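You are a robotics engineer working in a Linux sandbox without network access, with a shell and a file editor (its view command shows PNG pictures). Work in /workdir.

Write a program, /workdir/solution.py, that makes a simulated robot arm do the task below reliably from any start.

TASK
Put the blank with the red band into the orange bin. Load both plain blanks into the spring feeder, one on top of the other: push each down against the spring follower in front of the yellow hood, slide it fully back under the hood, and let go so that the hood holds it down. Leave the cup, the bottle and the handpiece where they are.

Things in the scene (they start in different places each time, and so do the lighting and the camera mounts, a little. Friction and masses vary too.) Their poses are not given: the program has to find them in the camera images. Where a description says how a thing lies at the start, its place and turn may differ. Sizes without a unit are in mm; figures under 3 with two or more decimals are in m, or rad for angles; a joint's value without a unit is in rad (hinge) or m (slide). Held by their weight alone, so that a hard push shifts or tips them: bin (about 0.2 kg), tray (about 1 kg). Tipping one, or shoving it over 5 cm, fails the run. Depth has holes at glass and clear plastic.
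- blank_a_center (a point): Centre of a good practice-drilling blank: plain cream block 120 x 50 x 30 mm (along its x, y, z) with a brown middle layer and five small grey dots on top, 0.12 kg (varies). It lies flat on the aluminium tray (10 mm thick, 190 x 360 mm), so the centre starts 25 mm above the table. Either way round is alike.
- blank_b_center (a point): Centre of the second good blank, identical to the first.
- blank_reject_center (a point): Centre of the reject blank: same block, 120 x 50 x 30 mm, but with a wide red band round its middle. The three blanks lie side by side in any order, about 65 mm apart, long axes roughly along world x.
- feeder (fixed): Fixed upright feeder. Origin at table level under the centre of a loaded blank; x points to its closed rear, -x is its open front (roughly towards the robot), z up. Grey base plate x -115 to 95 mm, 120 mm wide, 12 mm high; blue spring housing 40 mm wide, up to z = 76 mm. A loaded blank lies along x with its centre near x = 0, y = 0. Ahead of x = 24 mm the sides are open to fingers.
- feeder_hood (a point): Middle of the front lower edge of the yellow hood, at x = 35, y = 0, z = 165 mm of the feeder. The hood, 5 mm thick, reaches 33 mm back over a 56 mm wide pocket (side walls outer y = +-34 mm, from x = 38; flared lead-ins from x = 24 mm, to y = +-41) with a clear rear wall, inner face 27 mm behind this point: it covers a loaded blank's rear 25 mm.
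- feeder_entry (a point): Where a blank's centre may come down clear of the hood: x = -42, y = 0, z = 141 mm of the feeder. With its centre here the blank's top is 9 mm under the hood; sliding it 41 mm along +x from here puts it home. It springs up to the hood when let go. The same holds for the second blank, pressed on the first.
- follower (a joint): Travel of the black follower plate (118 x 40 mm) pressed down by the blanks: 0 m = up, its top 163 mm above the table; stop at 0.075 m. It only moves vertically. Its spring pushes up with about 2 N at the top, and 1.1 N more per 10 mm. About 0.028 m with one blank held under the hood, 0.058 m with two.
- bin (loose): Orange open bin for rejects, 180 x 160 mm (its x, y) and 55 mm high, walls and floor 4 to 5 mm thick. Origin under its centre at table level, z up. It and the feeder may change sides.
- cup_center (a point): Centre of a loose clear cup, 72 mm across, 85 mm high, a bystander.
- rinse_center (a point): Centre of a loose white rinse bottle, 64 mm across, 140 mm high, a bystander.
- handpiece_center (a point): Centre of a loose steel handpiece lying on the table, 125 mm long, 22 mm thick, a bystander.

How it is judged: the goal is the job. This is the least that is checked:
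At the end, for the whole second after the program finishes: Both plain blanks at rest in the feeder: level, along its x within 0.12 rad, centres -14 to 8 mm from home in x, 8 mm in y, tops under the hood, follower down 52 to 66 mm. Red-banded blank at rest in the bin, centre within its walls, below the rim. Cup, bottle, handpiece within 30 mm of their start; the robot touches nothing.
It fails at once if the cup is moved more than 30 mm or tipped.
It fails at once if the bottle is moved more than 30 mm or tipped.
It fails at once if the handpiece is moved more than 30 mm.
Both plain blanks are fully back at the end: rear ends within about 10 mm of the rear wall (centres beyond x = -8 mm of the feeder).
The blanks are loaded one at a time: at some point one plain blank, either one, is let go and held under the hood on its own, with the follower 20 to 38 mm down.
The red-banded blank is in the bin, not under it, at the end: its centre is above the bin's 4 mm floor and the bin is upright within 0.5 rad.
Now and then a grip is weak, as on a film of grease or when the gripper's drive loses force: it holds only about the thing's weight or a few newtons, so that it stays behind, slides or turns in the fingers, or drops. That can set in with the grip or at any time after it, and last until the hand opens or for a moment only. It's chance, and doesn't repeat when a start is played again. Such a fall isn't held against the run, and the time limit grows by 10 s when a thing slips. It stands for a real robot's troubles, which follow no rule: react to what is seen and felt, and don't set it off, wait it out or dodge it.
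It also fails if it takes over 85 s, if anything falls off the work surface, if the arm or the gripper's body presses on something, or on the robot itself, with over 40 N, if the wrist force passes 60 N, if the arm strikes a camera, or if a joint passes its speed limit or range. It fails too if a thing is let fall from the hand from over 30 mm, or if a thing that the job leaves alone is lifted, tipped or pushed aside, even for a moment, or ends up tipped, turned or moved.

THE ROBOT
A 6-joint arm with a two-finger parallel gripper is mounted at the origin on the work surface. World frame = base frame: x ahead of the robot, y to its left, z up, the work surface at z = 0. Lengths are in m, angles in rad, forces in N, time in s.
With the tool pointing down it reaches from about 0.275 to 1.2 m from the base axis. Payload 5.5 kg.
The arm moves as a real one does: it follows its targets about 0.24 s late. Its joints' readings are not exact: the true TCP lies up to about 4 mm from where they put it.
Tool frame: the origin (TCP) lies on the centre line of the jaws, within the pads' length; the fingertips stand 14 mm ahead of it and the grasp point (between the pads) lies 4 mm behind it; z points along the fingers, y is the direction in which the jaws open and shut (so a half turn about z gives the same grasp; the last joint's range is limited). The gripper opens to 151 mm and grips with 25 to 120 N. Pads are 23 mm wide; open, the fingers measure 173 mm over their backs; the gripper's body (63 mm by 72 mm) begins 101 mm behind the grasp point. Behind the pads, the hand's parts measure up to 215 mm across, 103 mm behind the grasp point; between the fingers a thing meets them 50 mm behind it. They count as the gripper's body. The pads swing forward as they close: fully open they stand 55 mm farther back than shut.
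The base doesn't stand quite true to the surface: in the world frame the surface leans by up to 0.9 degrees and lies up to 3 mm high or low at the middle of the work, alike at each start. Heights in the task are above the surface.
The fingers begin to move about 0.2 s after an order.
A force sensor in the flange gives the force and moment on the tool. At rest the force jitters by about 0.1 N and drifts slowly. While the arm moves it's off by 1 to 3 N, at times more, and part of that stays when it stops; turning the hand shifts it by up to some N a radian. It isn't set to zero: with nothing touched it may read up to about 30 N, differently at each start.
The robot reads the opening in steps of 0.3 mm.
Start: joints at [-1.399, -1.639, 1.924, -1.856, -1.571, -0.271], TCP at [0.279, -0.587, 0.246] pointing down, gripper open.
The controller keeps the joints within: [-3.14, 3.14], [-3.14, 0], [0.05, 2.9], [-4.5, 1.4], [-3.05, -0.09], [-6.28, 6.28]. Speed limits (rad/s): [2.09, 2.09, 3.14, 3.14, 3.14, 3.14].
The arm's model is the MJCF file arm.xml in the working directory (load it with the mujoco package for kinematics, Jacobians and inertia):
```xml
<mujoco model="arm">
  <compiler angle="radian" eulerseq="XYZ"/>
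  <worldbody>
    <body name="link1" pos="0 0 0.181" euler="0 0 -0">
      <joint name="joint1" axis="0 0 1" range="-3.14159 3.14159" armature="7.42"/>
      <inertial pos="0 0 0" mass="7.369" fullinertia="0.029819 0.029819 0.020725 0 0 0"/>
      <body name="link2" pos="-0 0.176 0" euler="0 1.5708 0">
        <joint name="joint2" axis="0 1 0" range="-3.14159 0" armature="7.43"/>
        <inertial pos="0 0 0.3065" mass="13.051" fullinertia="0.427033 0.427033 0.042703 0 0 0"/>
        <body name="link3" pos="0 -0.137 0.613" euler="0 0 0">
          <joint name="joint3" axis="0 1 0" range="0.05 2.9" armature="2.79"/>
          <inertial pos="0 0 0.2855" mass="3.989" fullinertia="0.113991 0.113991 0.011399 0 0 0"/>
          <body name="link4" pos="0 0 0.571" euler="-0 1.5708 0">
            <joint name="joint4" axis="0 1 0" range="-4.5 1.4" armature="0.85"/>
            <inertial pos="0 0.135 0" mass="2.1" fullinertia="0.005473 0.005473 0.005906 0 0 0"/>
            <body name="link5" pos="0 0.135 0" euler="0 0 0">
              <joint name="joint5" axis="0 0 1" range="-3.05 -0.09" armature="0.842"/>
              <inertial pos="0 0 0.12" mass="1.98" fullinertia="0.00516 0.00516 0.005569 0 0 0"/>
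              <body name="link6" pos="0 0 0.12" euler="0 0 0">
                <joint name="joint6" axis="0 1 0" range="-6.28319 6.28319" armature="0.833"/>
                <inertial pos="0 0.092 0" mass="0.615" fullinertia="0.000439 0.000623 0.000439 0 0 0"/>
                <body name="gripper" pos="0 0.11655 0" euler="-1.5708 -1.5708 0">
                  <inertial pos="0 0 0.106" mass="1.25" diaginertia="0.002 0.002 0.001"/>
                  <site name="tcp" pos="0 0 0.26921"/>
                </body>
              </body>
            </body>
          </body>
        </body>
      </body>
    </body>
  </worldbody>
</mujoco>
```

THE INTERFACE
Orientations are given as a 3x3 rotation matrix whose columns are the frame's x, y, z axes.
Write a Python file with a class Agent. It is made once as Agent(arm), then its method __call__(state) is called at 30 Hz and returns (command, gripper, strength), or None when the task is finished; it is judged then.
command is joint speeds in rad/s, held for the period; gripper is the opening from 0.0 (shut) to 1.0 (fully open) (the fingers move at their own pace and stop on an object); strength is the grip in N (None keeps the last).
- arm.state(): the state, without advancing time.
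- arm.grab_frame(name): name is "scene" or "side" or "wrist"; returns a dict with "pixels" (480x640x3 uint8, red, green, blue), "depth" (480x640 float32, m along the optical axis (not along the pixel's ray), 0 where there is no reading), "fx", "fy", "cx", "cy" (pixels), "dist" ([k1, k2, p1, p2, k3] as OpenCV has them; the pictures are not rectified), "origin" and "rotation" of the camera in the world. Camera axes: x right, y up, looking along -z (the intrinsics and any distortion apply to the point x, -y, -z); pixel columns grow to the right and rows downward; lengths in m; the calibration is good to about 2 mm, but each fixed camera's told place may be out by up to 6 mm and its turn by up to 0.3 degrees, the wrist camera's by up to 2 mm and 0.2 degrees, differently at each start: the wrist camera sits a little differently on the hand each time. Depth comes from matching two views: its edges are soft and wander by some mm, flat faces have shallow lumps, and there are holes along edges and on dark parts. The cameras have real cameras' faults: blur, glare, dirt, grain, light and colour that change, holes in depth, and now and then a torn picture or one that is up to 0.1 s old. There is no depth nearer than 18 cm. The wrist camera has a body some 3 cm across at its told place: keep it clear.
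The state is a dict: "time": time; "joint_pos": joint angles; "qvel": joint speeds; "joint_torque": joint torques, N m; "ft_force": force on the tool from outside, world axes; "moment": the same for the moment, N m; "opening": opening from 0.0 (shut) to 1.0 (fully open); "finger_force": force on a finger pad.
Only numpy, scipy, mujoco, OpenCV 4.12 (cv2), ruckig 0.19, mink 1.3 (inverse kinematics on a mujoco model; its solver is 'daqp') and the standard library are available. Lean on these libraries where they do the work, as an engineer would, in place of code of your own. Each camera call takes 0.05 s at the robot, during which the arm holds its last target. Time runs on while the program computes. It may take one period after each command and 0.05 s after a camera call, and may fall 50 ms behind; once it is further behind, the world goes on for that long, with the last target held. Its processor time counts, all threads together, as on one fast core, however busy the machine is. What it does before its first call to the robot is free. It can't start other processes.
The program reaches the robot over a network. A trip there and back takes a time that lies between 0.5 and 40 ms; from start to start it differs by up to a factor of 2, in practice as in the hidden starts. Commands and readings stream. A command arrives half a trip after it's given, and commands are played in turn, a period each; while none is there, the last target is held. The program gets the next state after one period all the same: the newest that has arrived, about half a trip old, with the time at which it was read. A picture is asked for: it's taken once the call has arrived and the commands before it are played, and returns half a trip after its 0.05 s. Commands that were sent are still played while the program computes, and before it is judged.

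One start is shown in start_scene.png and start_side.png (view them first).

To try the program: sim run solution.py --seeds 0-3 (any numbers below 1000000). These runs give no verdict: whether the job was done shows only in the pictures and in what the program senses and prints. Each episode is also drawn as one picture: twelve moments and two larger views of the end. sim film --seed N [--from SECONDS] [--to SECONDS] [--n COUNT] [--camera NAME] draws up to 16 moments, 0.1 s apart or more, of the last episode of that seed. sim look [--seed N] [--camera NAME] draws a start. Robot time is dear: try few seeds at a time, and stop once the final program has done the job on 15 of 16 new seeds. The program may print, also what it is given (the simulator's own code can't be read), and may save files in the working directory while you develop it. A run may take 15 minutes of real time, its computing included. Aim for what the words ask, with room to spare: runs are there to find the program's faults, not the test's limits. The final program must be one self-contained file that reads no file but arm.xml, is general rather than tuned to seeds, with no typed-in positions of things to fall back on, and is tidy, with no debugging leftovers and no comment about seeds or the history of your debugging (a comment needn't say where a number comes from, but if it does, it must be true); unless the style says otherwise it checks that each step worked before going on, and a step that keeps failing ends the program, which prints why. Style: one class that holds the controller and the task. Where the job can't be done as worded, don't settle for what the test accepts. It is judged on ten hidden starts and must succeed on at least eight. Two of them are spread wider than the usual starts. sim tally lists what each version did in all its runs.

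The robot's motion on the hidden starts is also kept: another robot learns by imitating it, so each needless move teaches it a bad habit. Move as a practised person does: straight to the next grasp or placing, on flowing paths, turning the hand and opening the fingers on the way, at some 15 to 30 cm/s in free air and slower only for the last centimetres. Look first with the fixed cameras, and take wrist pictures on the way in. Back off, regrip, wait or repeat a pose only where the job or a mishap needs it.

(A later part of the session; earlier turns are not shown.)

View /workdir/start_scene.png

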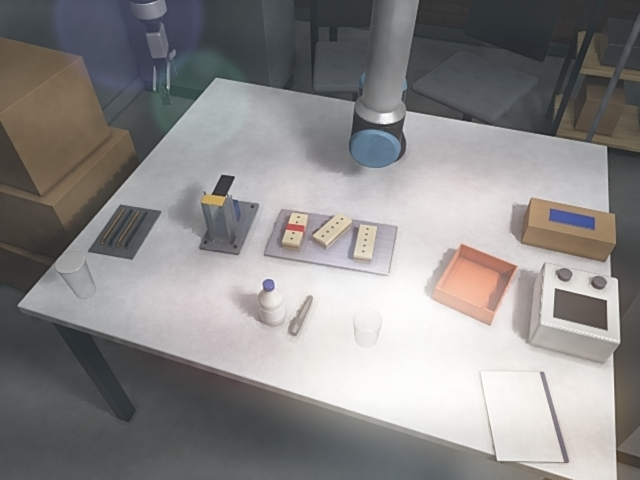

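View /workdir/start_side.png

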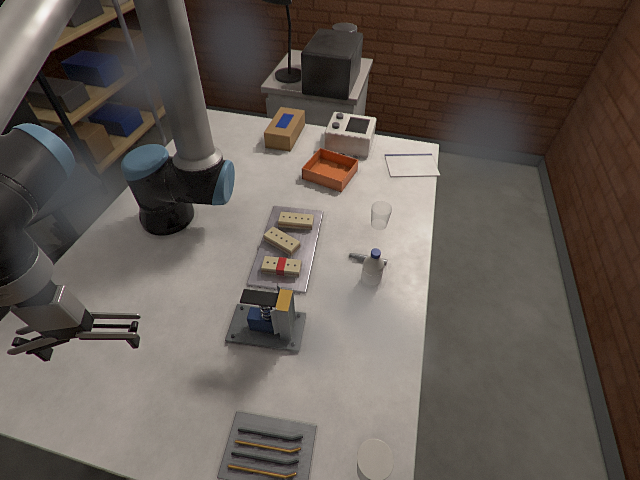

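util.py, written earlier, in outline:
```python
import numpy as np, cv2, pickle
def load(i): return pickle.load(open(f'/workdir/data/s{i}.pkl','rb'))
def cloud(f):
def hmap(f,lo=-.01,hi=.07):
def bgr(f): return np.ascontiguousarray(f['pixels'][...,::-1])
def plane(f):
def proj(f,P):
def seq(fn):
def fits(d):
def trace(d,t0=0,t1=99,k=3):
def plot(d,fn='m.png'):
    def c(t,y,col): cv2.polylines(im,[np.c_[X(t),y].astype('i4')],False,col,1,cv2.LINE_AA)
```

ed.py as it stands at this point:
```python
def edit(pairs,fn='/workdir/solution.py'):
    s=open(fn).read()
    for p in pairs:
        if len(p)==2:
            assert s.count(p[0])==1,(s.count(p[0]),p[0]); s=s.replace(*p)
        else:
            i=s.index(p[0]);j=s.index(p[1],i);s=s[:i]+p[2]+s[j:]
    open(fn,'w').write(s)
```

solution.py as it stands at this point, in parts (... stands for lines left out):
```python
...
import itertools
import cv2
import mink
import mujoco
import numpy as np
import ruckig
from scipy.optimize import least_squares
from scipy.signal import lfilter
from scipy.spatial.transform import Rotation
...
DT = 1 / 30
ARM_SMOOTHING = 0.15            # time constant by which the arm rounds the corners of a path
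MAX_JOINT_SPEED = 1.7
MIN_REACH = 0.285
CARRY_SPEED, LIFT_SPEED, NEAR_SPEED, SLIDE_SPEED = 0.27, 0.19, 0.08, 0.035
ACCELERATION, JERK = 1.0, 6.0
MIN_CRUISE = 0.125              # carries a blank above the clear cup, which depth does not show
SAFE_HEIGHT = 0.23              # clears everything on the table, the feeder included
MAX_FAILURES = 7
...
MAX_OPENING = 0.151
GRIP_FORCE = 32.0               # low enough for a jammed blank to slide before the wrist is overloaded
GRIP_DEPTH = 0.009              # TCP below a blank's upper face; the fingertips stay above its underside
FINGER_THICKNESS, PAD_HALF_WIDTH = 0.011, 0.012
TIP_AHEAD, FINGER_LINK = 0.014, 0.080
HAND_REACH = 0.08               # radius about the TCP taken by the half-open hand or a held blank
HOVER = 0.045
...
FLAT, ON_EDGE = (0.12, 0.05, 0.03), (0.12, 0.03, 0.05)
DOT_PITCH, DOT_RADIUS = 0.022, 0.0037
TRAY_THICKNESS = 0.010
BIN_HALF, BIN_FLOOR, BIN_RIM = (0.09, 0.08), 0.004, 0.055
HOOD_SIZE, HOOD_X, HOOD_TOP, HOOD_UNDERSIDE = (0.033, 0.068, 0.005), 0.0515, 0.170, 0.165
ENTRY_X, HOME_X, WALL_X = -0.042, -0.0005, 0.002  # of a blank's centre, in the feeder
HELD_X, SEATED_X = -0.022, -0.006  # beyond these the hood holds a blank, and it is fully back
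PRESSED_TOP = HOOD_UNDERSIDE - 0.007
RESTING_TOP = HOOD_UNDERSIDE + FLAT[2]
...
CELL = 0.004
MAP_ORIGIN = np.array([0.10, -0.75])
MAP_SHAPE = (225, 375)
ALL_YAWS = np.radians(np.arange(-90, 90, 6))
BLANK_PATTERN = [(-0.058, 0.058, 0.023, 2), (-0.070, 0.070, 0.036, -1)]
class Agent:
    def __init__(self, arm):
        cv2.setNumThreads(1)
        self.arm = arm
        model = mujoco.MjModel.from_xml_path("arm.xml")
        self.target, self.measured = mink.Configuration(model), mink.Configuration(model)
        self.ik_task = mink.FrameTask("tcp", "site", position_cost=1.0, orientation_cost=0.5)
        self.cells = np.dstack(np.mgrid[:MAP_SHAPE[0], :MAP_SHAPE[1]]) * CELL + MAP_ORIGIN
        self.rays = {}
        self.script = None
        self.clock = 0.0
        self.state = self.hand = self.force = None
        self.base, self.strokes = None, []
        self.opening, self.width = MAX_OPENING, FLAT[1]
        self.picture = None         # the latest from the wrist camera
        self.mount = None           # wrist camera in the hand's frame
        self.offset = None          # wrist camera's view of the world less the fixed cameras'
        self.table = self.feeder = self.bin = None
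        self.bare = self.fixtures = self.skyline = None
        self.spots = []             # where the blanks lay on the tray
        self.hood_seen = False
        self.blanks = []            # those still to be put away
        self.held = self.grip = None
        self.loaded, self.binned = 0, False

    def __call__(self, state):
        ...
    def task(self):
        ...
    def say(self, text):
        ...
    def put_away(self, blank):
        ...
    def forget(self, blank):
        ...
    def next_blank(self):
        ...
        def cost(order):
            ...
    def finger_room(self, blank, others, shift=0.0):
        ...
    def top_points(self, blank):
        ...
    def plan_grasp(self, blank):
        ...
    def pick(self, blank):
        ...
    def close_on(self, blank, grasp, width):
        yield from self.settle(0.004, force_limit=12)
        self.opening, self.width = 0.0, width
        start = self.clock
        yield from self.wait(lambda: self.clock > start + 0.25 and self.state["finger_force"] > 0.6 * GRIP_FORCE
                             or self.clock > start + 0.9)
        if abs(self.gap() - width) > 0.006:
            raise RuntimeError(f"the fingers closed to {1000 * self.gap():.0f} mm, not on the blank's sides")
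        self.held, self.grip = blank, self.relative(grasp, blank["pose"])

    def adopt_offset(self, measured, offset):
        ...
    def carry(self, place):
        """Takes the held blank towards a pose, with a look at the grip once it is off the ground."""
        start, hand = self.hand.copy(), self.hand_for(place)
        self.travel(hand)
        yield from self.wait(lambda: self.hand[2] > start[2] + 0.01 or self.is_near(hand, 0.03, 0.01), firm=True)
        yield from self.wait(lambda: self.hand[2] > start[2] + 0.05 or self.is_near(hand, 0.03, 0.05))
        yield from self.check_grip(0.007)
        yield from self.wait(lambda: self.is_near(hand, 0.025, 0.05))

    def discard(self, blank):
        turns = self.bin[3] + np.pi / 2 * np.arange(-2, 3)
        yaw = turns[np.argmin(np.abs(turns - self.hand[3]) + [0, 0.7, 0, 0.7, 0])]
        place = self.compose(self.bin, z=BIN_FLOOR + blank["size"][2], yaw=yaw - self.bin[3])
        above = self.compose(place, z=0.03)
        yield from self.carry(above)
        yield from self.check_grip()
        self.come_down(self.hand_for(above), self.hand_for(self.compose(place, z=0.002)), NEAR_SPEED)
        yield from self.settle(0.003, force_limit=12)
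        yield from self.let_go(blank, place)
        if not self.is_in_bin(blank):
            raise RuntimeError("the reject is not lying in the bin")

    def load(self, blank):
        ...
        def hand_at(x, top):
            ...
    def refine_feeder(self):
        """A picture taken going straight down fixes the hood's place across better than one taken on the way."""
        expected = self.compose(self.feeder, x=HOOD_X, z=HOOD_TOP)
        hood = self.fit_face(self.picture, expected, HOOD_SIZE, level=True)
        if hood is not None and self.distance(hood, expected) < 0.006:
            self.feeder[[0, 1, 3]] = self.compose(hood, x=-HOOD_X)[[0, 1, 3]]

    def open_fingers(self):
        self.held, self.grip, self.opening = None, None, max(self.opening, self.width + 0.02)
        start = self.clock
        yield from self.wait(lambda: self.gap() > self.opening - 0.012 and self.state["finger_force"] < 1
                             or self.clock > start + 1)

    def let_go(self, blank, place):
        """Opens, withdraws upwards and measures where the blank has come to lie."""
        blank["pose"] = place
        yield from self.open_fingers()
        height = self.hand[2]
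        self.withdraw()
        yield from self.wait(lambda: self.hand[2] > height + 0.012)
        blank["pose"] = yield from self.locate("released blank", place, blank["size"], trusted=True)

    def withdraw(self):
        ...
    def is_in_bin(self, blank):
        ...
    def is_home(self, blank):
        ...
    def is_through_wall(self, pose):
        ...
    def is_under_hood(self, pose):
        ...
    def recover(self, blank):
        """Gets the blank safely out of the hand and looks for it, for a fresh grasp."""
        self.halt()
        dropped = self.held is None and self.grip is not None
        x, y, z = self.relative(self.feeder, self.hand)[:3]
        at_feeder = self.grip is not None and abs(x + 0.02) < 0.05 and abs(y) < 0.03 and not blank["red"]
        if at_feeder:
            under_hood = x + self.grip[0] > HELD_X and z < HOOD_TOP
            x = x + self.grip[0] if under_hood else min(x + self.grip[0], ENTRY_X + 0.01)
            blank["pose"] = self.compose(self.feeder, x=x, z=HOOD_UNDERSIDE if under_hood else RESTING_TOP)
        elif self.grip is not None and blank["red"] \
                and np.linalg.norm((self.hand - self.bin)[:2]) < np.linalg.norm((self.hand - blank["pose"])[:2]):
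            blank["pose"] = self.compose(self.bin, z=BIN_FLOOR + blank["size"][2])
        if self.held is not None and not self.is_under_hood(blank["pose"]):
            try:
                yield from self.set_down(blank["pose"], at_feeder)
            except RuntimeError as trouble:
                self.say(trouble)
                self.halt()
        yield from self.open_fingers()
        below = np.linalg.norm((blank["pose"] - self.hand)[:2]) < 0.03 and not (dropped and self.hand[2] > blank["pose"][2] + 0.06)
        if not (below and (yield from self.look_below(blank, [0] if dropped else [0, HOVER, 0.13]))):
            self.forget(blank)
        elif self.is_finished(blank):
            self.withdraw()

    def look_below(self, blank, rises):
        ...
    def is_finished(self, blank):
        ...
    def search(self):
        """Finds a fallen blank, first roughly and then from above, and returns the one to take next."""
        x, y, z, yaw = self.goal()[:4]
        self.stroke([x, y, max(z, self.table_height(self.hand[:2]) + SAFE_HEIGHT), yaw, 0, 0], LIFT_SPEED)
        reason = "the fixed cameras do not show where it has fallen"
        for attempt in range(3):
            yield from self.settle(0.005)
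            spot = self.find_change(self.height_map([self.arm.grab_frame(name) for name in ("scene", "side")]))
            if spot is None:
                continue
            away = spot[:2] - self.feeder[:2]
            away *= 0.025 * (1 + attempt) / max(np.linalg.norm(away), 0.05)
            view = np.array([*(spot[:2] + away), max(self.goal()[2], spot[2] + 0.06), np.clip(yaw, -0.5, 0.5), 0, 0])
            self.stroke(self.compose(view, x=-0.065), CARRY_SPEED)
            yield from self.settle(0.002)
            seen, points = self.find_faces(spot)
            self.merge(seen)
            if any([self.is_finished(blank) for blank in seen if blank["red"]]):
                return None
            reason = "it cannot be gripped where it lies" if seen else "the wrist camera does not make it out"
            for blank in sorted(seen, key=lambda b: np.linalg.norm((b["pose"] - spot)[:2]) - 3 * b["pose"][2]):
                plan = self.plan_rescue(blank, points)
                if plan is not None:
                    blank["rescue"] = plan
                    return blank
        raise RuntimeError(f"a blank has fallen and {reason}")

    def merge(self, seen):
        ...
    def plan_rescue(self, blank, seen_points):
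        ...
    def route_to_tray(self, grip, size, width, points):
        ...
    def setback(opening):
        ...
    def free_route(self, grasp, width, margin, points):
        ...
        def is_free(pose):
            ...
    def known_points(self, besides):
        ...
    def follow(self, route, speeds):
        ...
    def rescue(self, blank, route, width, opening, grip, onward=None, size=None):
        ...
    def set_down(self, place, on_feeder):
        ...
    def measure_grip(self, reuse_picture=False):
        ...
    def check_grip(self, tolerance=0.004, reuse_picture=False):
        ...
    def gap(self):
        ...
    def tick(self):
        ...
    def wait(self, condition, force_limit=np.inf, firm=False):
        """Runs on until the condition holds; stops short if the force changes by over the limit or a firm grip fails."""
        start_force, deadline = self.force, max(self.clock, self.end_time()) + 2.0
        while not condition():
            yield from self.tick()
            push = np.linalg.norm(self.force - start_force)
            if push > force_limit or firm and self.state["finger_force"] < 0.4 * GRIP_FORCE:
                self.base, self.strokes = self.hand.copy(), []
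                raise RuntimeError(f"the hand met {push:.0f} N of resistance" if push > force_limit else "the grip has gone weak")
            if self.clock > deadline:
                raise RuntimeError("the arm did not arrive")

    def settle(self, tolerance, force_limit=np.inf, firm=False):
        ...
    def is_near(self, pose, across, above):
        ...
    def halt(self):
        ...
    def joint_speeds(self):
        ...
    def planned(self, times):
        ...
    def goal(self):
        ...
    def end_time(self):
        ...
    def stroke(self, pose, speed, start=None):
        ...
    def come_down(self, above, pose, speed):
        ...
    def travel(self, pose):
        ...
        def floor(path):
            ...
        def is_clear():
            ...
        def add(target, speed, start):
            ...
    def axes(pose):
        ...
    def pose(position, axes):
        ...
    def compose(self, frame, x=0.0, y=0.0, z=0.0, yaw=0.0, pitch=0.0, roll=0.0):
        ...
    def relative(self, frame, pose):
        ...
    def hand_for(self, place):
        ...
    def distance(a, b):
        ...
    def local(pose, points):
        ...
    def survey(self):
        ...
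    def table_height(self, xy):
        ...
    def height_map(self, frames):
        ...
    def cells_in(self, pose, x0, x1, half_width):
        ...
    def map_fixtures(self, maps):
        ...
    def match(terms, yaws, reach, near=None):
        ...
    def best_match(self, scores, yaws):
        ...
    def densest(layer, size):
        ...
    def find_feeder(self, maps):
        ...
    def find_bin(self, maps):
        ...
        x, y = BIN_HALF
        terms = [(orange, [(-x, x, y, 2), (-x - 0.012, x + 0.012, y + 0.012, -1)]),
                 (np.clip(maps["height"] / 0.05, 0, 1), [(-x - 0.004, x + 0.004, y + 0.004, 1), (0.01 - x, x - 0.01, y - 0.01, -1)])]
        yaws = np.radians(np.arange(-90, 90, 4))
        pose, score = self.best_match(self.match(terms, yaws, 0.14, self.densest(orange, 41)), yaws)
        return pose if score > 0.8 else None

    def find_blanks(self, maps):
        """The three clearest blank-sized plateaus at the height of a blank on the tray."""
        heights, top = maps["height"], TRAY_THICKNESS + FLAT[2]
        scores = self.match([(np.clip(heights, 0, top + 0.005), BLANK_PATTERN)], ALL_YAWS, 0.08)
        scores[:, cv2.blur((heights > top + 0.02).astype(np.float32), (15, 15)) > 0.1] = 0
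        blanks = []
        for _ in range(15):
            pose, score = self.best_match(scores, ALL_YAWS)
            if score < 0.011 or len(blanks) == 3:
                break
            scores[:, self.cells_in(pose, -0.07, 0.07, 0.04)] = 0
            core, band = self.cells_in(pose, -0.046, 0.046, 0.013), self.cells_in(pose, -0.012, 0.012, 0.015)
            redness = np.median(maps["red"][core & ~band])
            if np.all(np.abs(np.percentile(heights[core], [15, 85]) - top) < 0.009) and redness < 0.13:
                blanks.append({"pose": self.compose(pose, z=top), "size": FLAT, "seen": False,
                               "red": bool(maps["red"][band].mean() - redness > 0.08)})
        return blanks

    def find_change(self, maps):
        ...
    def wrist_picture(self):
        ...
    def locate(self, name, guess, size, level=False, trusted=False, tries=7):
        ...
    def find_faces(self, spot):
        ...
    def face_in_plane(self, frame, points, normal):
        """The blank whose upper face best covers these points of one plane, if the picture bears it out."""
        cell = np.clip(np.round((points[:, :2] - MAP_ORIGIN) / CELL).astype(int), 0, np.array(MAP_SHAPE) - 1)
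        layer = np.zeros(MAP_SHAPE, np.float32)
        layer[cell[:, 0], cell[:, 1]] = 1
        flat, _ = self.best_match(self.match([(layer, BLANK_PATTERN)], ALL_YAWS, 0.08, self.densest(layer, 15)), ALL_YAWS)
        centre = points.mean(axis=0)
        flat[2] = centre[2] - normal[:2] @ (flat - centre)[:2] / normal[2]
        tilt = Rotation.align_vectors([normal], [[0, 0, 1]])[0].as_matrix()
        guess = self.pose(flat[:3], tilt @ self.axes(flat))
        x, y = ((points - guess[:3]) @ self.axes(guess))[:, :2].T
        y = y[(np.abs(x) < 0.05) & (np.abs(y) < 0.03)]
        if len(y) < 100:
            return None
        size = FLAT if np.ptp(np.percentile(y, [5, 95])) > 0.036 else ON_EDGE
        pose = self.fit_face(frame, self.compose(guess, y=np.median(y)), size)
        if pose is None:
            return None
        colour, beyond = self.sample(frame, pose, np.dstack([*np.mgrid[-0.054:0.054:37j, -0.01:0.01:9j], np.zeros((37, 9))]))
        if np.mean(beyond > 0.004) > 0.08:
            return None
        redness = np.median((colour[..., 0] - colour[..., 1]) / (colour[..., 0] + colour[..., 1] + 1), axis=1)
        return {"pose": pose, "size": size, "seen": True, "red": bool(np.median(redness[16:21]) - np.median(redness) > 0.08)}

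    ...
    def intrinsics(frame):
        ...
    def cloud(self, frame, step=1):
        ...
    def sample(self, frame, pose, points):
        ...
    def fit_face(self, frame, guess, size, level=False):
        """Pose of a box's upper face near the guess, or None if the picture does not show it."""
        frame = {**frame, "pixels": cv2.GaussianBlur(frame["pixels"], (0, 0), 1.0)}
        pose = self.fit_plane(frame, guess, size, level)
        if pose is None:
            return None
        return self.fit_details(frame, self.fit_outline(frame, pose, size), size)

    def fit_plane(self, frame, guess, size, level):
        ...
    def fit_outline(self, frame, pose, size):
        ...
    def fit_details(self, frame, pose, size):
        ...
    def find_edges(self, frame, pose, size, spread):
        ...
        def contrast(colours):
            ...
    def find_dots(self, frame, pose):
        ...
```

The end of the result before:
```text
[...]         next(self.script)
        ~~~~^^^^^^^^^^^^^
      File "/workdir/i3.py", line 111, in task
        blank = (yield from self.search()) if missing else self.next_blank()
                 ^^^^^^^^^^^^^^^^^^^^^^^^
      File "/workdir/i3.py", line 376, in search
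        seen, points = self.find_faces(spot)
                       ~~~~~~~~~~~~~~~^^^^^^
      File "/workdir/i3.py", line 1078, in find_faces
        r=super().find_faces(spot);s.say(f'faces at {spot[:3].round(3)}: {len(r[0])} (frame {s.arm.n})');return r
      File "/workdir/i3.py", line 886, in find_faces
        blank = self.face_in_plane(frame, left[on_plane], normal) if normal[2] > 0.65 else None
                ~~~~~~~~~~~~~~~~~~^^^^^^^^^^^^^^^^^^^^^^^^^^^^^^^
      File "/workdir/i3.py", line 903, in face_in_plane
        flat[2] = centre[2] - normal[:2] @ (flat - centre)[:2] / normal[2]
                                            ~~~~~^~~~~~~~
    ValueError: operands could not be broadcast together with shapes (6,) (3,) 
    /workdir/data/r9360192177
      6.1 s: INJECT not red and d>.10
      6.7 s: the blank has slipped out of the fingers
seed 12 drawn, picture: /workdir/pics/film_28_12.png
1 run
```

```bash
cd /workdir; sed -i 's/normal\[:2\] @ (flat - centre)\[:2\]/normal[:2] @ (flat[:2] - centre[:2])/' solution.py; cat > t6.py <<'E'
from util import *
from solution import *
import sys,glob,time
ims=[]
for d in sys.argv[1:]:
  for fn in sorted(glob.glob(f'data/{d}/faces*.pkl')):
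    S=pickle.load(open(fn,'rb'))
    class Arm:
        n=S['n']
        def grab_frame(s,_): s.n+=1;return pickle.load(open(f'data/{d}/f{s.n:03d}.pkl','rb'))[2]
    a=Agent(Arm());a.__dict__.update(S);t=time.process_time()
    seen,pts=a.find_faces(S['spot']);print(fn,S['spot'][:3],'t',round(time.process_time()-t,2));f=a.picture;im=bgr(f)
    for b in seen: cv2.polylines(im,[proj(f,b['pose'][:3]+(np.array([[1,1,0],[1,-1,0],[-1,-1,0],[-1,1,0]])*b['size']/2)@a.axes(b['pose']).T).round().astype('i4')],True,(0,0,255) if b['red'] else (0,255,0),1)
    ims.append(np.hstack([im,hmap(f,0,.08)]));a.merge(seen)
    for b in seen:
        t=time.process_time();r=a.plan_rescue(b,pts);print(' ',b['red'],b['size'],(b['pose']*U).round(),None if r is None else (r['width'],r['opening'],(r['grip']*U).round(),[(p*U).round().tolist() for p in r['route']+r.get('onward',[])]),round(time.process_time()-t,2))
ims+=[ims[0]*0]*(len(ims)%2)
cv2.imwrite('m.png',cv2.resize(np.vstack([np.hstack(ims[i:i+2]) for i in range(0,len(ims),2)]),None,fx=.75,fy=.75,interpolation=cv2.INTER_AREA))
E
OMP_NUM_THREADS=1 python t6.py r9360200511 r9360192177
```

View /workdir/m.png

```text
data/r9360200511/faces11.pkl [ 0.5616 -0.2621  0.0253] t 0.19
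  True (0.12, 0.05, 0.03) [ 509. -113.   35.  -15.    0.    0.] (np.float64(0.05), np.float64(0.068), array([-0., -0., 10.,  0.,  0.,  0.]), [[509.0, -113.0, 224.0, -15.0, 0.0, 0.0], [509.0, -113.0, 70.0, -15.0, 0.0, 0.0], [509.0, -113.0, 25.0, -15.0, 0.0, 0.0]]) 0.02
  False (0.12, 0.05, 0.03) [ 563. -258.   31.   14.   -0.  -17.] (np.float64(0.05), np.float64(0.068), array([ 0.,  0., 10., -0.,  0.,  0.]), [[560.0, -248.0, 224.0, 14.0, -0.0, -17.0], [560.0, -248.0, 64.0, 14.0, -0.0, -17.0], [564.0, -261.0, 21.0, 14.0, -0.0, -17.0]]) 0.02
data/r9360192177/faces8.pkl [0.5496 0.062  0.0568] t 0.2
  False (0.12, 0.05, 0.03) [556.  65.  66.  16.  -0.   0.] (np.float64(0.05), np.float64(0.068), array([-0.,  0., 10.,  0.,  0.,  0.]), [[556.0, 65.0, 226.0, 16.0, -0.0, 0.0], [556.0, 65.0, 101.0, 16.0, -0.0, 0.0], [556.0, 65.0, 56.0, 16.0, -0.0, 0.0]]) 0.02
  False (0.12, 0.05, 0.03) [522. 151.  36.  13.  -0.  -0.] (np.float64(0.12), np.float64(0.13799999999999998), array([  0.,   0.,  33., -90.,   0.,   0.]), [[522.0, 151.0, 226.0, 103.0, 0.0, -0.0], [522.0, 151.0, 48.0, 103.0, 0.0, -0.0], [522.0, 151.0, 3.0, 103.0, 0.0, -0.0], [547.0, -82.0, 226.0, -84.0, 0.0, 0.0], [547.0, -82.0, 50.0, -84.0, 0.0, 0.0], [547.0, -82.0, 5.0, -84.0, 0.0, 0.0]]) 0.09
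```

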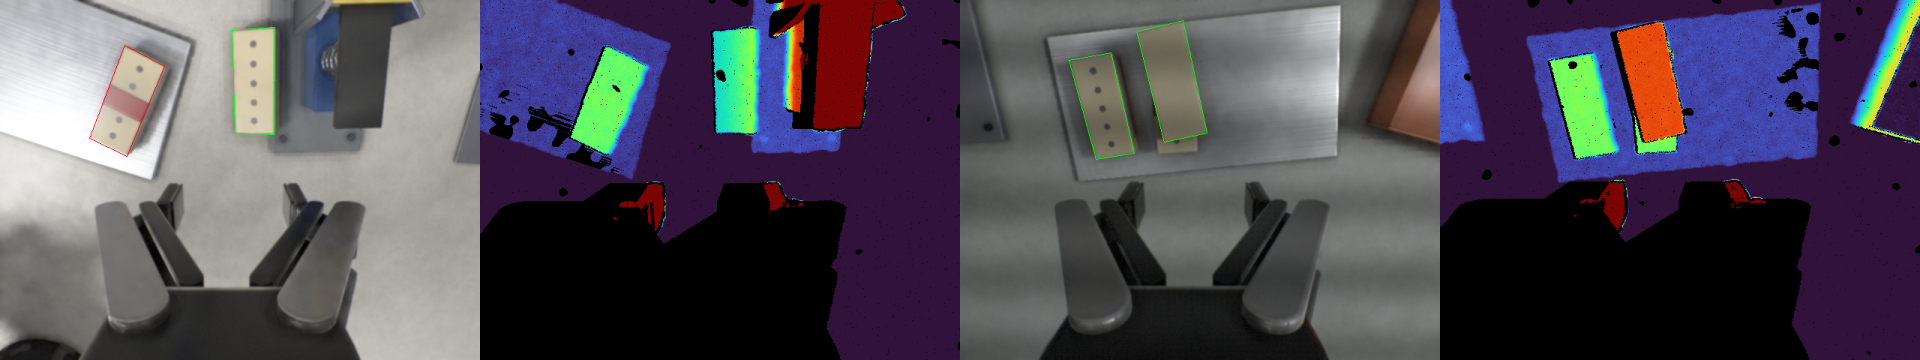

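```bash
cd /workdir; sed -i 's/self.compose(view, x=-0.065)/self.compose(view, x=-0.045)/' solution.py; . ./mkinj.sh
mkinj i1.py "['not red and abs(f[1])<.17 and d>.02']"
mkinj i3.py "['not red and d>.10','red and d>.12','s.loaded==1 and not red and abs(f[1])<.03']"
cat > edge.py <<'E'

_Dev=Agent
class Agent(_Dev):
    once=True
    def load(s,blank):
        if s.once:
            s.once=False
            g=s.goal(); s.stroke(g+[0,0,.1,0,0,0],.2); yield from s.settle(.005)
            s.stroke([.345,g[1],.13,0,0,1.25],.25); yield from s.settle(.005)
            s.stroke([.345,g[1],.065,0,0,1.25],.1); yield from s.settle(.005)
            s.opening=.07; s.held=None
            for _ in range(12): yield
            s.stroke(s.compose(s.goal(),z=.07),.15); yield from s.settle(.005)
            s.stroke(s.goal()+[0,0,.1,0,0,0],.2); yield from s.settle(.01)
            raise RuntimeError('INJECT edge')
        yield from super().load(blank)
E
cat solution.py devtail.py edge.py > i2.py
(sim run i1.py --seeds 10 >o1 & sim run i2.py --seeds 3 >o2 & sim run i3.py --seeds 12 >o3; wait); cat o1 o2 o3
```

```text
seed 10: ran (46.44 s, 0.84 s of it while the program computed)
  peaks (forces smoothed over 0.04 s; joint_speed as a share of its limit): {'wrist_N': 10.59, 'joint_speed': 0.29}
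  printed:
    /workdir/data/r9424248721
      6.8 s: INJECT not red and abs(f[1])<.17 and d>.02
      7.4 s: the blank has slipped out of the fingers
     10.4 s: faces at [ 0.556 -0.264  0.03 ]: 2 (frame 14)
     10.4 s: rescue red=False (0.12, 0.05, 0.03) [558.0, -260.0, 31.0, 14.0, -0.0, -18.0] infeeder [-33.  87.] -> w=0.05 o=0.068 grip=[-0.0, -0.0, 10.0, 0.0, 0.0, 0.0] onward=False
     14.6 s: the blank has slipped out of the fingers
     18.0 s: faces at [ 0.553 -0.263  0.037]: 2 (frame 21)
     18.0 s: rescue red=False (0.12, 0.05, 0.03) [558.0, -258.0, 30.0, 14.0, -0.0, -16.0] infeeder [-33.  89.] -> w=0.05 o=0.068 grip=[-0.0, -0.0, 10.0, 0.0, 0.0, 0.0] onward=False
     27.9 s: left plain at [-1.9, -0.1, 165.2, -0.1, -0.2, -0.2]
     35.3 s: left red at [-0.0, 0.1, 33.0, -0.3, -0.2, -0.2]
     44.6 s: left plain at [-0.5, -0.5, 165.3, 0.0, -0.1, -0.2]
     44.6 s: done: the reject is in the bin and both plain blanks are in the feeder
seed 10 drawn, picture: /workdir/pics/film_30_10.png
1 run
seed 3: ran (45.09 s, 0.67 s of it while the program computed)
  peaks (forces smoothed over 0.04 s; joint_speed as a share of its limit): {'wrist_N': 11.88, 'joint_speed': 0.43}
  printed:
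    /workdir/data/r9424182290
      5.3 s: the grip has gone weak
     10.9 s: left red at [-0.4, 0.1, 33.3, -0.2, 0.2, -0.2]
     20.5 s: INJECT edge
     23.6 s: faces at [0.338 0.124 0.026]: 1 (frame 19)
     23.6 s: rescue red=False (0.12, 0.05, 0.03) [341.0, 124.0, 34.0, 2.0, -7.0, 1.0] infeeder [ -86. -325.] -> w=0.05 o=0.068 grip=[0.0, 0.0, 10.0, 0.0, 0.0, 0.0] onward=False
     34.5 s: left plain at [-0.4, 0.5, 164.7, -0.3, -0.4, 0.0]
     43.2 s: left plain at [-0.3, 0.5, 164.8, -0.4, -0.3, -0.0]
     43.2 s: done: the reject is in the bin and both plain blanks are in the feeder
seed 3 drawn, picture: /workdir/pics/film_32_3.png
1 run
seed 12: ran (62.32 s, 0.97 s of it while the program computed)
  peaks (forces smoothed over 0.04 s; joint_speed as a share of its limit): {'wrist_N': 9.32, 'joint_speed': 0.53}
  printed:
    /workdir/data/r9424163127
      6.2 s: INJECT not red and d>.10
      6.8 s: the blank has slipped out of the fingers
      9.7 s: faces at [0.548 0.04  0.052]: 2 (frame 11)
      9.7 s: rescue red=False (0.12, 0.05, 0.03) [561.0, 49.0, 66.0, 28.0, -0.0, 0.0] infeeder [ -39. -319.] -> w=0.05 o=0.068 grip=[-0.0, 0.0, 10.0, 0.0, 0.0, -0.0] onward=False
     19.6 s: left plain at [-0.3, -0.1, 164.8, 0.1, -0.4, -0.1]
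     28.0 s: left plain at [-0.3, 0.0, 165.2, -0.1, -0.3, 0.1]
     32.4 s: INJECT red and d>.12
     33.0 s: the blank has slipped out of the fingers
     35.9 s: faces at [ 0.57  -0.18   0.022]: 1 (frame 33)
     35.9 s: rescue red=True (0.12, 0.05, 0.03) [567.0, -183.0, 26.0, -4.0, -0.0, -0.0] infeeder [ -82. -543.] -> w=0.12 o=0.138 grip=[8.0, -0.0, 23.0, 90.0, 0.0, 34.0] onward=True
     50.7 s: the blank has slipped out of the fingers
     53.6 s: faces at [ 0.545 -0.084  0.032]: 1 (frame 40)
     53.6 s: rescue red=True (0.12, 0.05, 0.03) [548.0, -80.0, 36.0, 6.0, -0.0, -0.0] infeeder [ -88. -438.] -> w=0.05 o=0.068 grip=[0.0, -0.0, 10.0, 0.0, 0.0, 0.0] onward=False
     60.5 s: left red at [0.2, 0.0, 34.2, -0.1, 0.1, 0.3]
     60.5 s: done: the reject is in the bin and both plain blanks are in the feeder
seed 12 drawn, picture: /workdir/pics/film_31_12.png
1 run
```

```bash
cd /workdir; python -c "
from util import *
trace('r9424248721',13.3,14.7,2);print();trace('r9424163127',49.4,50.8,2);plot('r9424163127','m2.png')" | cut -d']' -f1,3-; OMP_NUM_THREADS=1 python t6.py r9424163127 r9424182290 >/dev/null; sim film --seed 12 --from 36 --to 51 --n 16 --camera scene
```

View /workdir/m.png

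View /workdir/m2.png

```text
13.35 [ 558.5 -260.    31.2   13.6   -0.1  -17.5] [ 0.8 -2.4  0.4] 68.1 0.0 False
13.42 [ 558.7 -260.9   28.    13.6   -0.1  -17.5] [ 1.1 -2.9  0.5] 68.1 0.0 False
13.48 [ 558.9 -261.6   25.6   13.6   -0.1  -17.5] [ 1.8 -3.1  0.8] 68.1 0.0 False
13.55 [ 559.  -262.1   24.    13.6   -0.1  -17.5] [ 1.4 -2.5  1.3] 68.1 0.0 False
13.62 [ 559.  -262.4   23.    13.6   -0.1  -17.5] [ 0.8 -2.4  1.2] 68.1 0.0 False
13.68 [ 559.1 -262.6   22.3   13.6   -0.1  -17.5] [ 0.9 -2.5  0.9] 68.1 0.0 False
13.75 [ 559.1 -262.7   22.    13.6   -0.1  -17.5] [ 1.1 -2.2  1.1] 66.6 0.0 False
13.82 [ 559.2 -262.8   21.7   13.6   -0.1  -17.5] [ 1.  -3.   1.4] 56.4 0.0 False
13.88 [ 559.5 -263.1   21.9   13.6   -0.1  -17.5] [ 0.7 -0.4  9.7] 49.0 32.7 True
13.95 [ 559.5 -263.1   22.    13.6   -0.1  -17.5] [-1.5  0.7 11.1] 49.0 33.0 True
14.02 [ 559.5 -263.1   22.    13.6   -0.1  -17.5] [-1.3  0.6 10.3] 49.0 33.0 True
14.08 [ 559.5 -263.    22.    13.6   -0.1  -17.5] [ 1.5 -3.2  1.5] 49.0 33.6 True
14.15 [ 559.1 -262.5   22.5   13.6   -0.1  -17.5] [ 1.3 -2.8 -1.2] 49.7 11.2 True
14.22 [ 558.8 -261.8   24.4   13.6   -0.1  -17.5] [ 1.1 -3.  -0.8] 50.0 2.7 True
14.28 [ 558.6 -261.    27.4   13.6   -0.1  -17.5] [ 0.9 -2.3  0.2] 50.0 2.5 True
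14.35 [ 558.4 -259.9   31.2   13.6   -0.1  -17.5] [ 0.8 -2.6 -0.3] 50.0 2.3 True
14.42 [ 558.1 -258.6   35.5   13.6   -0.1  -17.5] [ 0.1 -3.4 -0.5] 50.0 2.1 True
14.48 [ 557.8 -257.2   40.1   13.6   -0.1  -17.5] [ 1.3 -3.3 -0.7] 50.0 1.4 True
14.55 [ 557.5 -255.7   44.8   13.6   -0.1  -17.5] [ 0.4 -3.  -0.2] 42.7 0.0 True
14.62 [ 557.2 -254.3   49.7   13.6   -0.1  -17.5] [ 1.4 -2.7 -1. ] 25.8 0.0 False
14.68 [ 556.9 -253.    54.2   13.6   -0.1  -17.5] [ 1.1 -2.   0.6] 8.6 0.0 False

49.40 [548.5 -81.1  51.3   6.1  -0.1   0. ] [ 0.4 -0.5  0.7] 70.1 0.0 False
49.47 [548.5 -81.1  45.7   6.1  -0.    0. ] [ 0.7 -1.4  0.2] 70.1 0.0 False
49.53 [548.4 -81.1  40.4   6.1  -0.    0. ] [-0.1 -0.3 -0.2] 70.1 0.0 False
49.60 [548.4 -81.1  36.1   6.1  -0.    0. ] [-0.2 -1.   0.7] 70.1 0.0 False
49.67 [548.3 -81.   32.9   6.1  -0.    0. ] [ 0.2 -1.1  0.8] 70.1 0.0 False
49.73 [548.2 -81.   30.7   6.1  -0.    0. ] [-0.2 -0.7  1. ] 70.1 0.0 False
49.80 [548.3 -81.   29.4   6.1  -0.    0. ] [ 0.5 -0.6  0.7] 70.1 0.0 False
49.87 [548.3 -81.   28.6   6.1  -0.    0. ] [ 0.6 -0.9  0.7] 70.1 0.0 False
49.93 [548.3 -81.   28.1   6.1  -0.    0. ] [ 0.5 -1.   0.9] 70.1 0.0 False
50.00 [548.3 -81.   27.8   6.1  -0.    0. ] [ 0.5 -0.8  0.5] 63.7 0.0 False
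50.07 [548.3 -81.   27.7   6.1  -0.    0. ] [ 0.1 -1.2 -0. ] 52.9 0.0 False
50.13 [548.7 -81.2  27.9   6.1  -0.1  -0. ] [-0.2 -0.6  3. ] 49.0 34.4 True
50.20 [548.7 -81.2  27.9   6.1  -0.1  -0. ] [-1.5 -0.4  7.6] 49.0 34.9 True
50.27 [548.7 -81.2  27.9   6.1  -0.1  -0. ] [ 1.2 -1.2  2.5] 49.0 34.4 True
50.33 [548.3 -81.   28.1   6.1  -0.    0. ] [ 0.9 -0.8 -1.9] 49.0 34.0 True
50.40 [548.1 -80.9  29.7   6.1  -0.    0. ] [ 0.8 -0.8 -2.1] 49.4 18.6 True
50.47 [548.  -80.9  33.4   6.1   0.    0. ] [ 0.6 -0.7 -2.5] 49.7 14.3 True
50.53 [548.  -80.9  39.5   6.1   0.    0. ] [ 1.1 -0.6 -1.5] 49.7 13.2 True
50.60 [548.2 -81.2  47.9   6.1   0.    0. ] [ 1.1 -0.7 -0.1] 49.7 10.2 True
50.67 [548.6 -82.   57.8   6.   -0.    0. ] [ 0.9 -0.5 -0.1] 40.8 0.0 False
50.73 [549.1 -84.1  68.8   5.8  -0.    0. ] [ 1.2 -0.7 -1.2] 23.9 0.0 False
50.80 [549.9 -87.5  79.3   5.5  -0.1  -0. ] [ 0.7 -1.3  1.3] 6.7 0.0 False
picture: /workdir/pics/part_4_12.png
```

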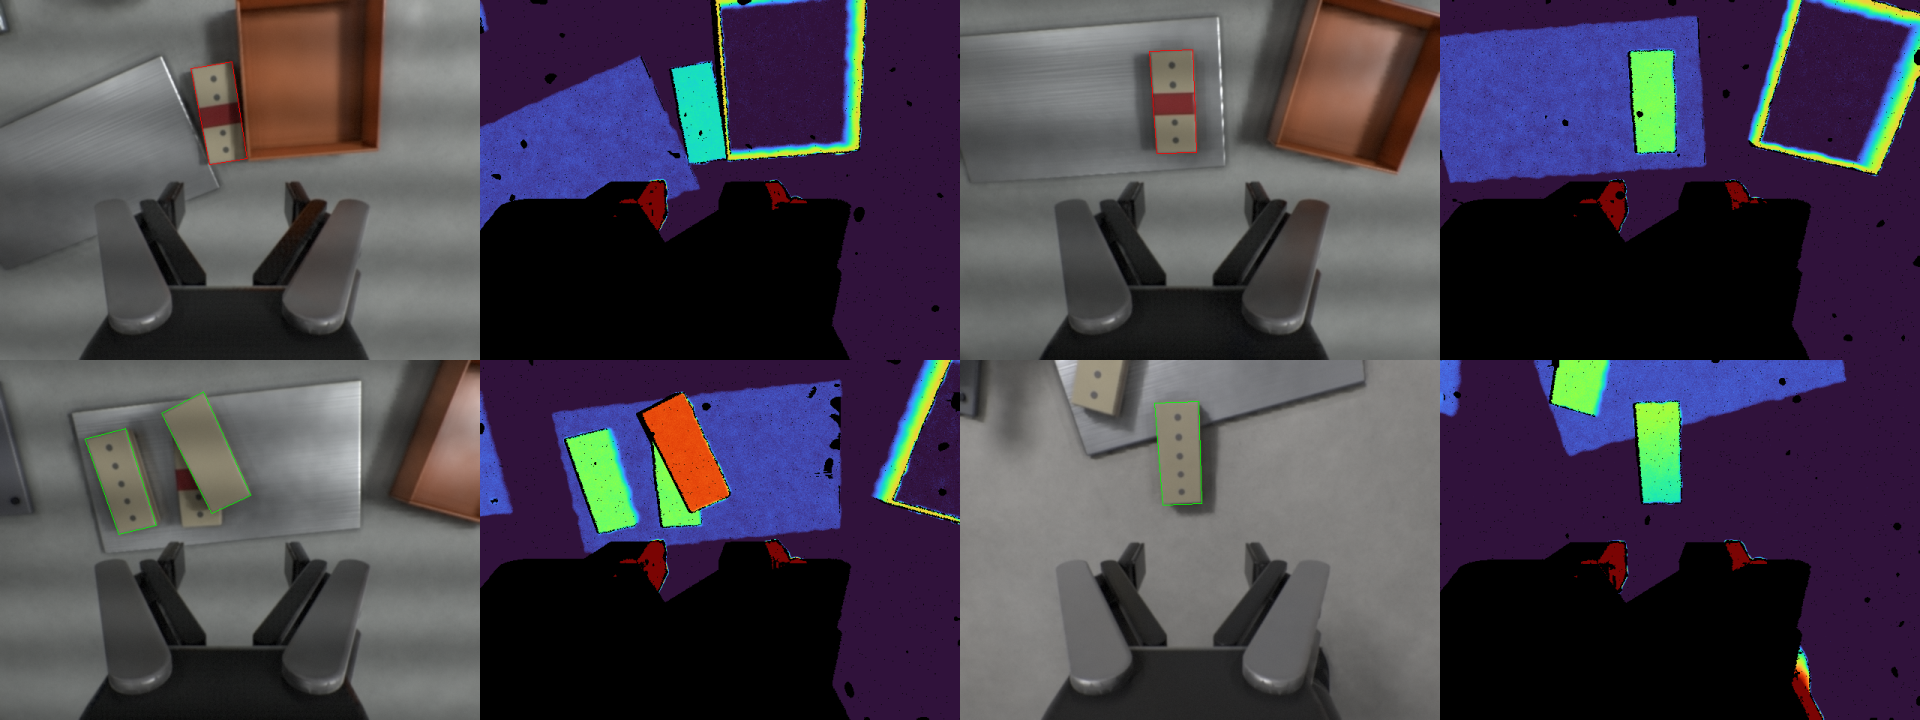

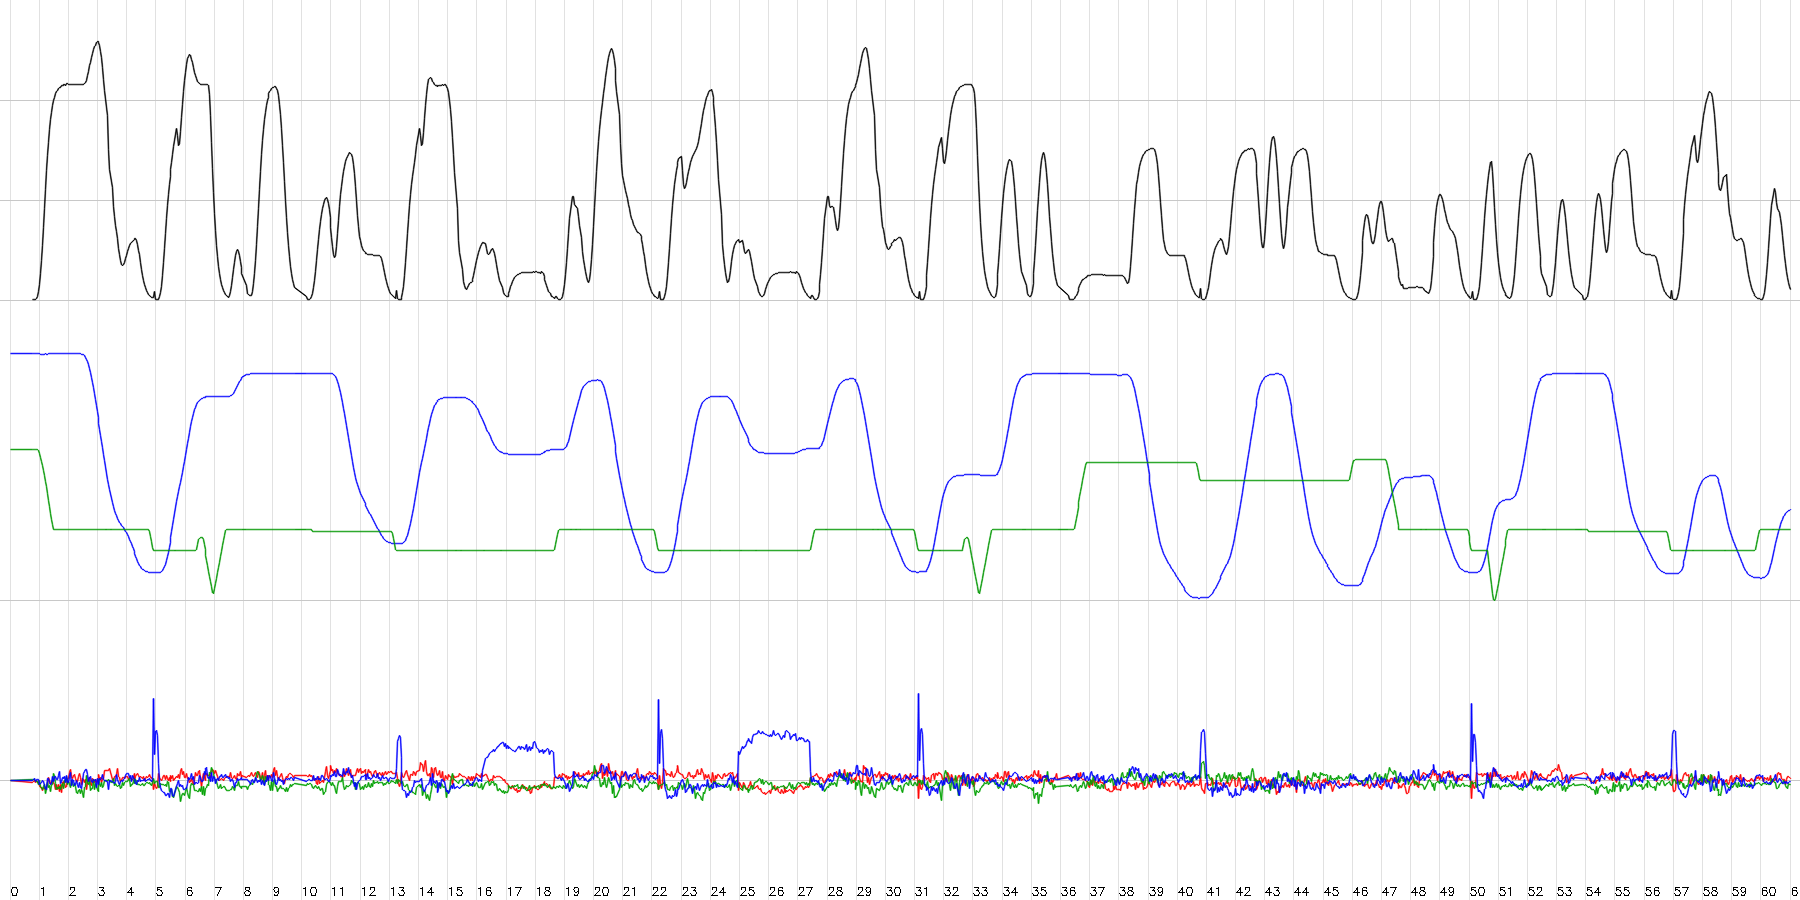

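```bash
cd /workdir; python - <<'E'
from ed import edit
edit([
('firm and self.state["finger_force"] < 0.4 * GRIP_FORCE','firm and self.state["finger_force"] < 0.6 * GRIP_FORCE'),
('self.state["finger_force"] > 0.6 * GRIP_FORCE','self.state["finger_force"] > 0.7 * GRIP_FORCE'),
('self.hand[2] > start[2] + 0.01 or','self.hand[2] > start[2] + 0.02 or'),
('    def discard(self, blank):','        above = self.compose(place, z=0.03)','''    def place_in_bin(self, blank):
        """The middle of the bin's floor, lengthwise unless crosswise takes much less turning."""
        turns = np.pi / 2 * np.arange(-2, 3)
        yaw = turns[np.argmin(np.abs(self.bin[3] + turns - self.hand[3]) + [0, 0.7, 0, 0.7, 0])]
        return self.compose(self.bin, z=BIN_FLOOR + blank["size"][2], yaw=yaw)

    def discard(self, blank):
        place = self.place_in_bin(blank)
'''),
('            blank["pose"] = self.compose(self.bin, z=BIN_FLOOR + blank["size"][2])\n','            blank["pose"] = self.place_in_bin(blank)\n'),
('    def open_fingers(self):','    def let_go','''    def open_fingers(self, opening):
        self.held, self.grip, self.opening = None, None, opening
        start = self.clock
        yield from self.wait(lambda: self.gap() > self.width + 0.004 or self.clock > start + 1)

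'''),
('        yield from self.open_fingers()\n        height','        yield from self.open_fingers(self.width + 0.02)\n        height'),
('        yield from self.open_fingers()\n        self.follow','        yield from self.open_fingers(width + 0.02)\n        self.follow'),
('        if self.held is not None and not self.is_under_hood','        elif self.is_finished','''        below = np.linalg.norm((blank["pose"] - self.hand)[:2]) < 0.03 and self.hand[2] < blank["pose"][2] + 0.06
        if self.held is not None and not self.is_under_hood(blank["pose"]):
            try:
                yield from self.set_down(blank["pose"], at_feeder)
            except RuntimeError as trouble:
                self.say(trouble)
                self.halt()
        yield from self.open_fingers(self.opening or self.approach_opening)
        if not ((below or not dropped) and (yield from self.look_below(blank, [0] if dropped else [0, HOVER, 0.13]))):
            self.forget(blank)
'''),
("        self.opening, self.width = 0.0, width\n","        self.approach_opening, self.opening, self.width = self.opening, 0.0, width\n"),
("        self.opening, self.width = MAX_OPENING, FLAT[1]\n","        self.opening = self.approach_opening = MAX_OPENING\n        self.width = 0.0            # of what the fingers last closed on\n"),
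('''            spot = self.find_change(self.height_map([self.arm.grab_frame(name) for name in ("scene", "side")]))
''','''            maps = self.height_map([self.arm.grab_frame(name) for name in ("scene", "side")])
            self.follow_bin(maps)
            spot = self.find_change(maps)
'''),
("    def find_blanks(self","""    def follow_bin(self, maps):
        \"\"\"A falling blank may have nudged the bin.\"\"\"
        pose = self.find_bin(maps)
        if pose is not None and self.offset is not None:
            pose[:2] += self.offset[:2]
            if 0.008 < np.linalg.norm((pose - self.bin)[:2]) < 0.06:
                self.bin = pose

    def find_blanks(self"""),
('''        if pose is None:
            return None
        colour, beyond''','''        if pose is None or pose[2] - self.table_height(pose[:2]) < 0.7 * size[2]:
            return None
        colour, beyond'''),
])
E
cat > edge.py <<'E'

_Dev=Agent
class Agent(_Dev):
    once=True
    def put_away(s,blank):
        if s.once and not blank['red']:
            s.once=False
            above=s.compose(s.plan_grasp(blank),z=HOVER);s.travel(above);yield from s.settle(.003)
            g=blank['pose'];blank['pose']=yield from s.locate('b',g,FLAT)
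            if s.offset is None: s.adopt_offset(blank,blank['pose'][:3]-g[:3])
            c=s.compose(blank['pose'],z=-.015)
            gr=s.compose(s.compose(c,yaw=np.pi/2,pitch=.78),z=.002+TIP_AHEAD-s.setback(.12))
            pl=s.compose(s.compose(s.compose(c,z=.012),yaw=np.pi/2,pitch=-.78),z=.002+TIP_AHEAD-s.setback(.12))
            def rt(p): a=s.compose(p,z=.05);return [np.r_[a[:2],.2,a[3:]],a,p]
            s.stroke(s.goal()+[0,0,.1,0,0,0],.2)
            yield from s.rescue(blank,rt(gr),.12,.138,s.relative(gr,blank['pose']),rt(pl),FLAT)
            s.forget(blank);s.say('INJECT on edge');return
        yield from super().put_away(blank)
E
. ./mkinj.sh; cat solution.py devtail.py edge.py > i2.py
mkinj i1.py "['s.loaded==1 and not red and abs(f[1])<.14 and d>.02']"
(sim run i2.py --seeds 5 >o2 & sim run i1.py --seeds 13-14 >o1; wait); cat o1 o2
```

```text
seed 13: ran (39.29 s, 0.82 s of it while the program computed)
  peaks (forces smoothed over 0.04 s; joint_speed as a share of its limit): {'wrist_N': 11.05, 'joint_speed': 0.26}
  printed:
    /workdir/data/r9572789076
     10.9 s: left plain at [-0.5, -0.1, 165.2, -0.2, -0.1, -0.2]
     15.9 s: INJECT s.loaded==1 and not red and abs(f[1])<.14 and d>.02
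     16.5 s: the blank has slipped out of the fingers
     19.7 s: faces at [ 0.462 -0.308  0.033]: 1 (frame 23)
     19.7 s: rescue red=False (0.12, 0.05, 0.03) [479.0, -295.0, 29.0, 8.0, -0.0, -16.0] infeeder [-23.  90.] -> w=0.05 o=0.068 grip=[-0.0, 0.0, 10.0, 0.0, 0.0, 0.0] onward=False
     29.6 s: left plain at [-0.7, -0.3, 165.4, -0.4, -0.1, -0.2]
     37.4 s: left red at [0.4, 0.1, 35.3, -0.2, -0.1, -0.8]
     37.4 s: done: the reject is in the bin and both plain blanks are in the feeder
seed 14: ran (52.99 s, 0.82 s of it while the program computed)
  peaks (forces smoothed over 0.04 s; joint_speed as a share of its limit): {'wrist_N': 28.32, 'joint_speed': 0.42}
  printed:
    /workdir/data/r9572873017
     11.8 s: left plain at [-0.8, -0.4, 165.3, 0.2, -0.2, 0.2]
     19.7 s: left red at [-0.0, 0.3, 33.1, -0.1, -0.3, -0.2]
     25.2 s: INJECT s.loaded==1 and not red and abs(f[1])<.14 and d>.02
     25.7 s: the blank has slipped out of the fingers
     28.9 s: faces at [ 0.427 -0.421  0.048]: 1 (frame 28)
     28.9 s: rescue red=False (0.12, 0.03, 0.05) [445.0, -415.0, 56.0, 19.0, -0.0, -0.0] infeeder [-75.  40.] -> w=0.12 o=0.138 grip=[-11.0, 0.0, 22.0, 90.0, 0.0, -45.0] onward=True
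     51.1 s: left plain at [-1.0, -0.5, 165.4, 0.2, -0.2, 0.0]
     51.1 s: done: the reject is in the bin and both plain blanks are in the feeder
seed 13 drawn, picture: /workdir/pics/film_35_13.png
seed 14 drawn, picture: /workdir/pics/film_35_14.png
2 run
seed 5: stopped at 43.11 s: the force at the wrist passed 60 N (43.11 s, 1.42 s of it while the program computed)
  peaks (forces smoothed over 0.04 s; joint_speed as a share of its limit): {'wrist_N': 61.41, 'joint_speed': 0.5}
  printed:
    /workdir/data/r9572791828
     16.2 s: INJECT on edge
     22.1 s: faces at [0.121 0.712 0.017]: 0 (frame 10)
     26.8 s: faces at [ 0.488 -0.098  0.035]: 2 (frame 15)
     26.8 s: rescue red=False (0.12, 0.03, 0.05) [495.0, -89.0, 55.0, -18.0, -0.0, 0.0] infeeder [-71. 223.] -> None
     26.8 s: rescue red=False (0.12, 0.05, 0.03) [517.0, 39.0, 34.0, -5.0, 0.0, -0.0] infeeder [-49. 351.] -> w=0.05 o=0.068 grip=[-0.0, -0.0, 10.0, 0.0, 0.0, 0.0] onward=False
     37.0 s: left plain at [-0.5, -0.3, 165.2, -0.0, -0.0, -0.3]
     43.1 s: the hand met 36 N of resistance
seed 5 drawn, picture: /workdir/pics/film_33_5.png
1 run
```

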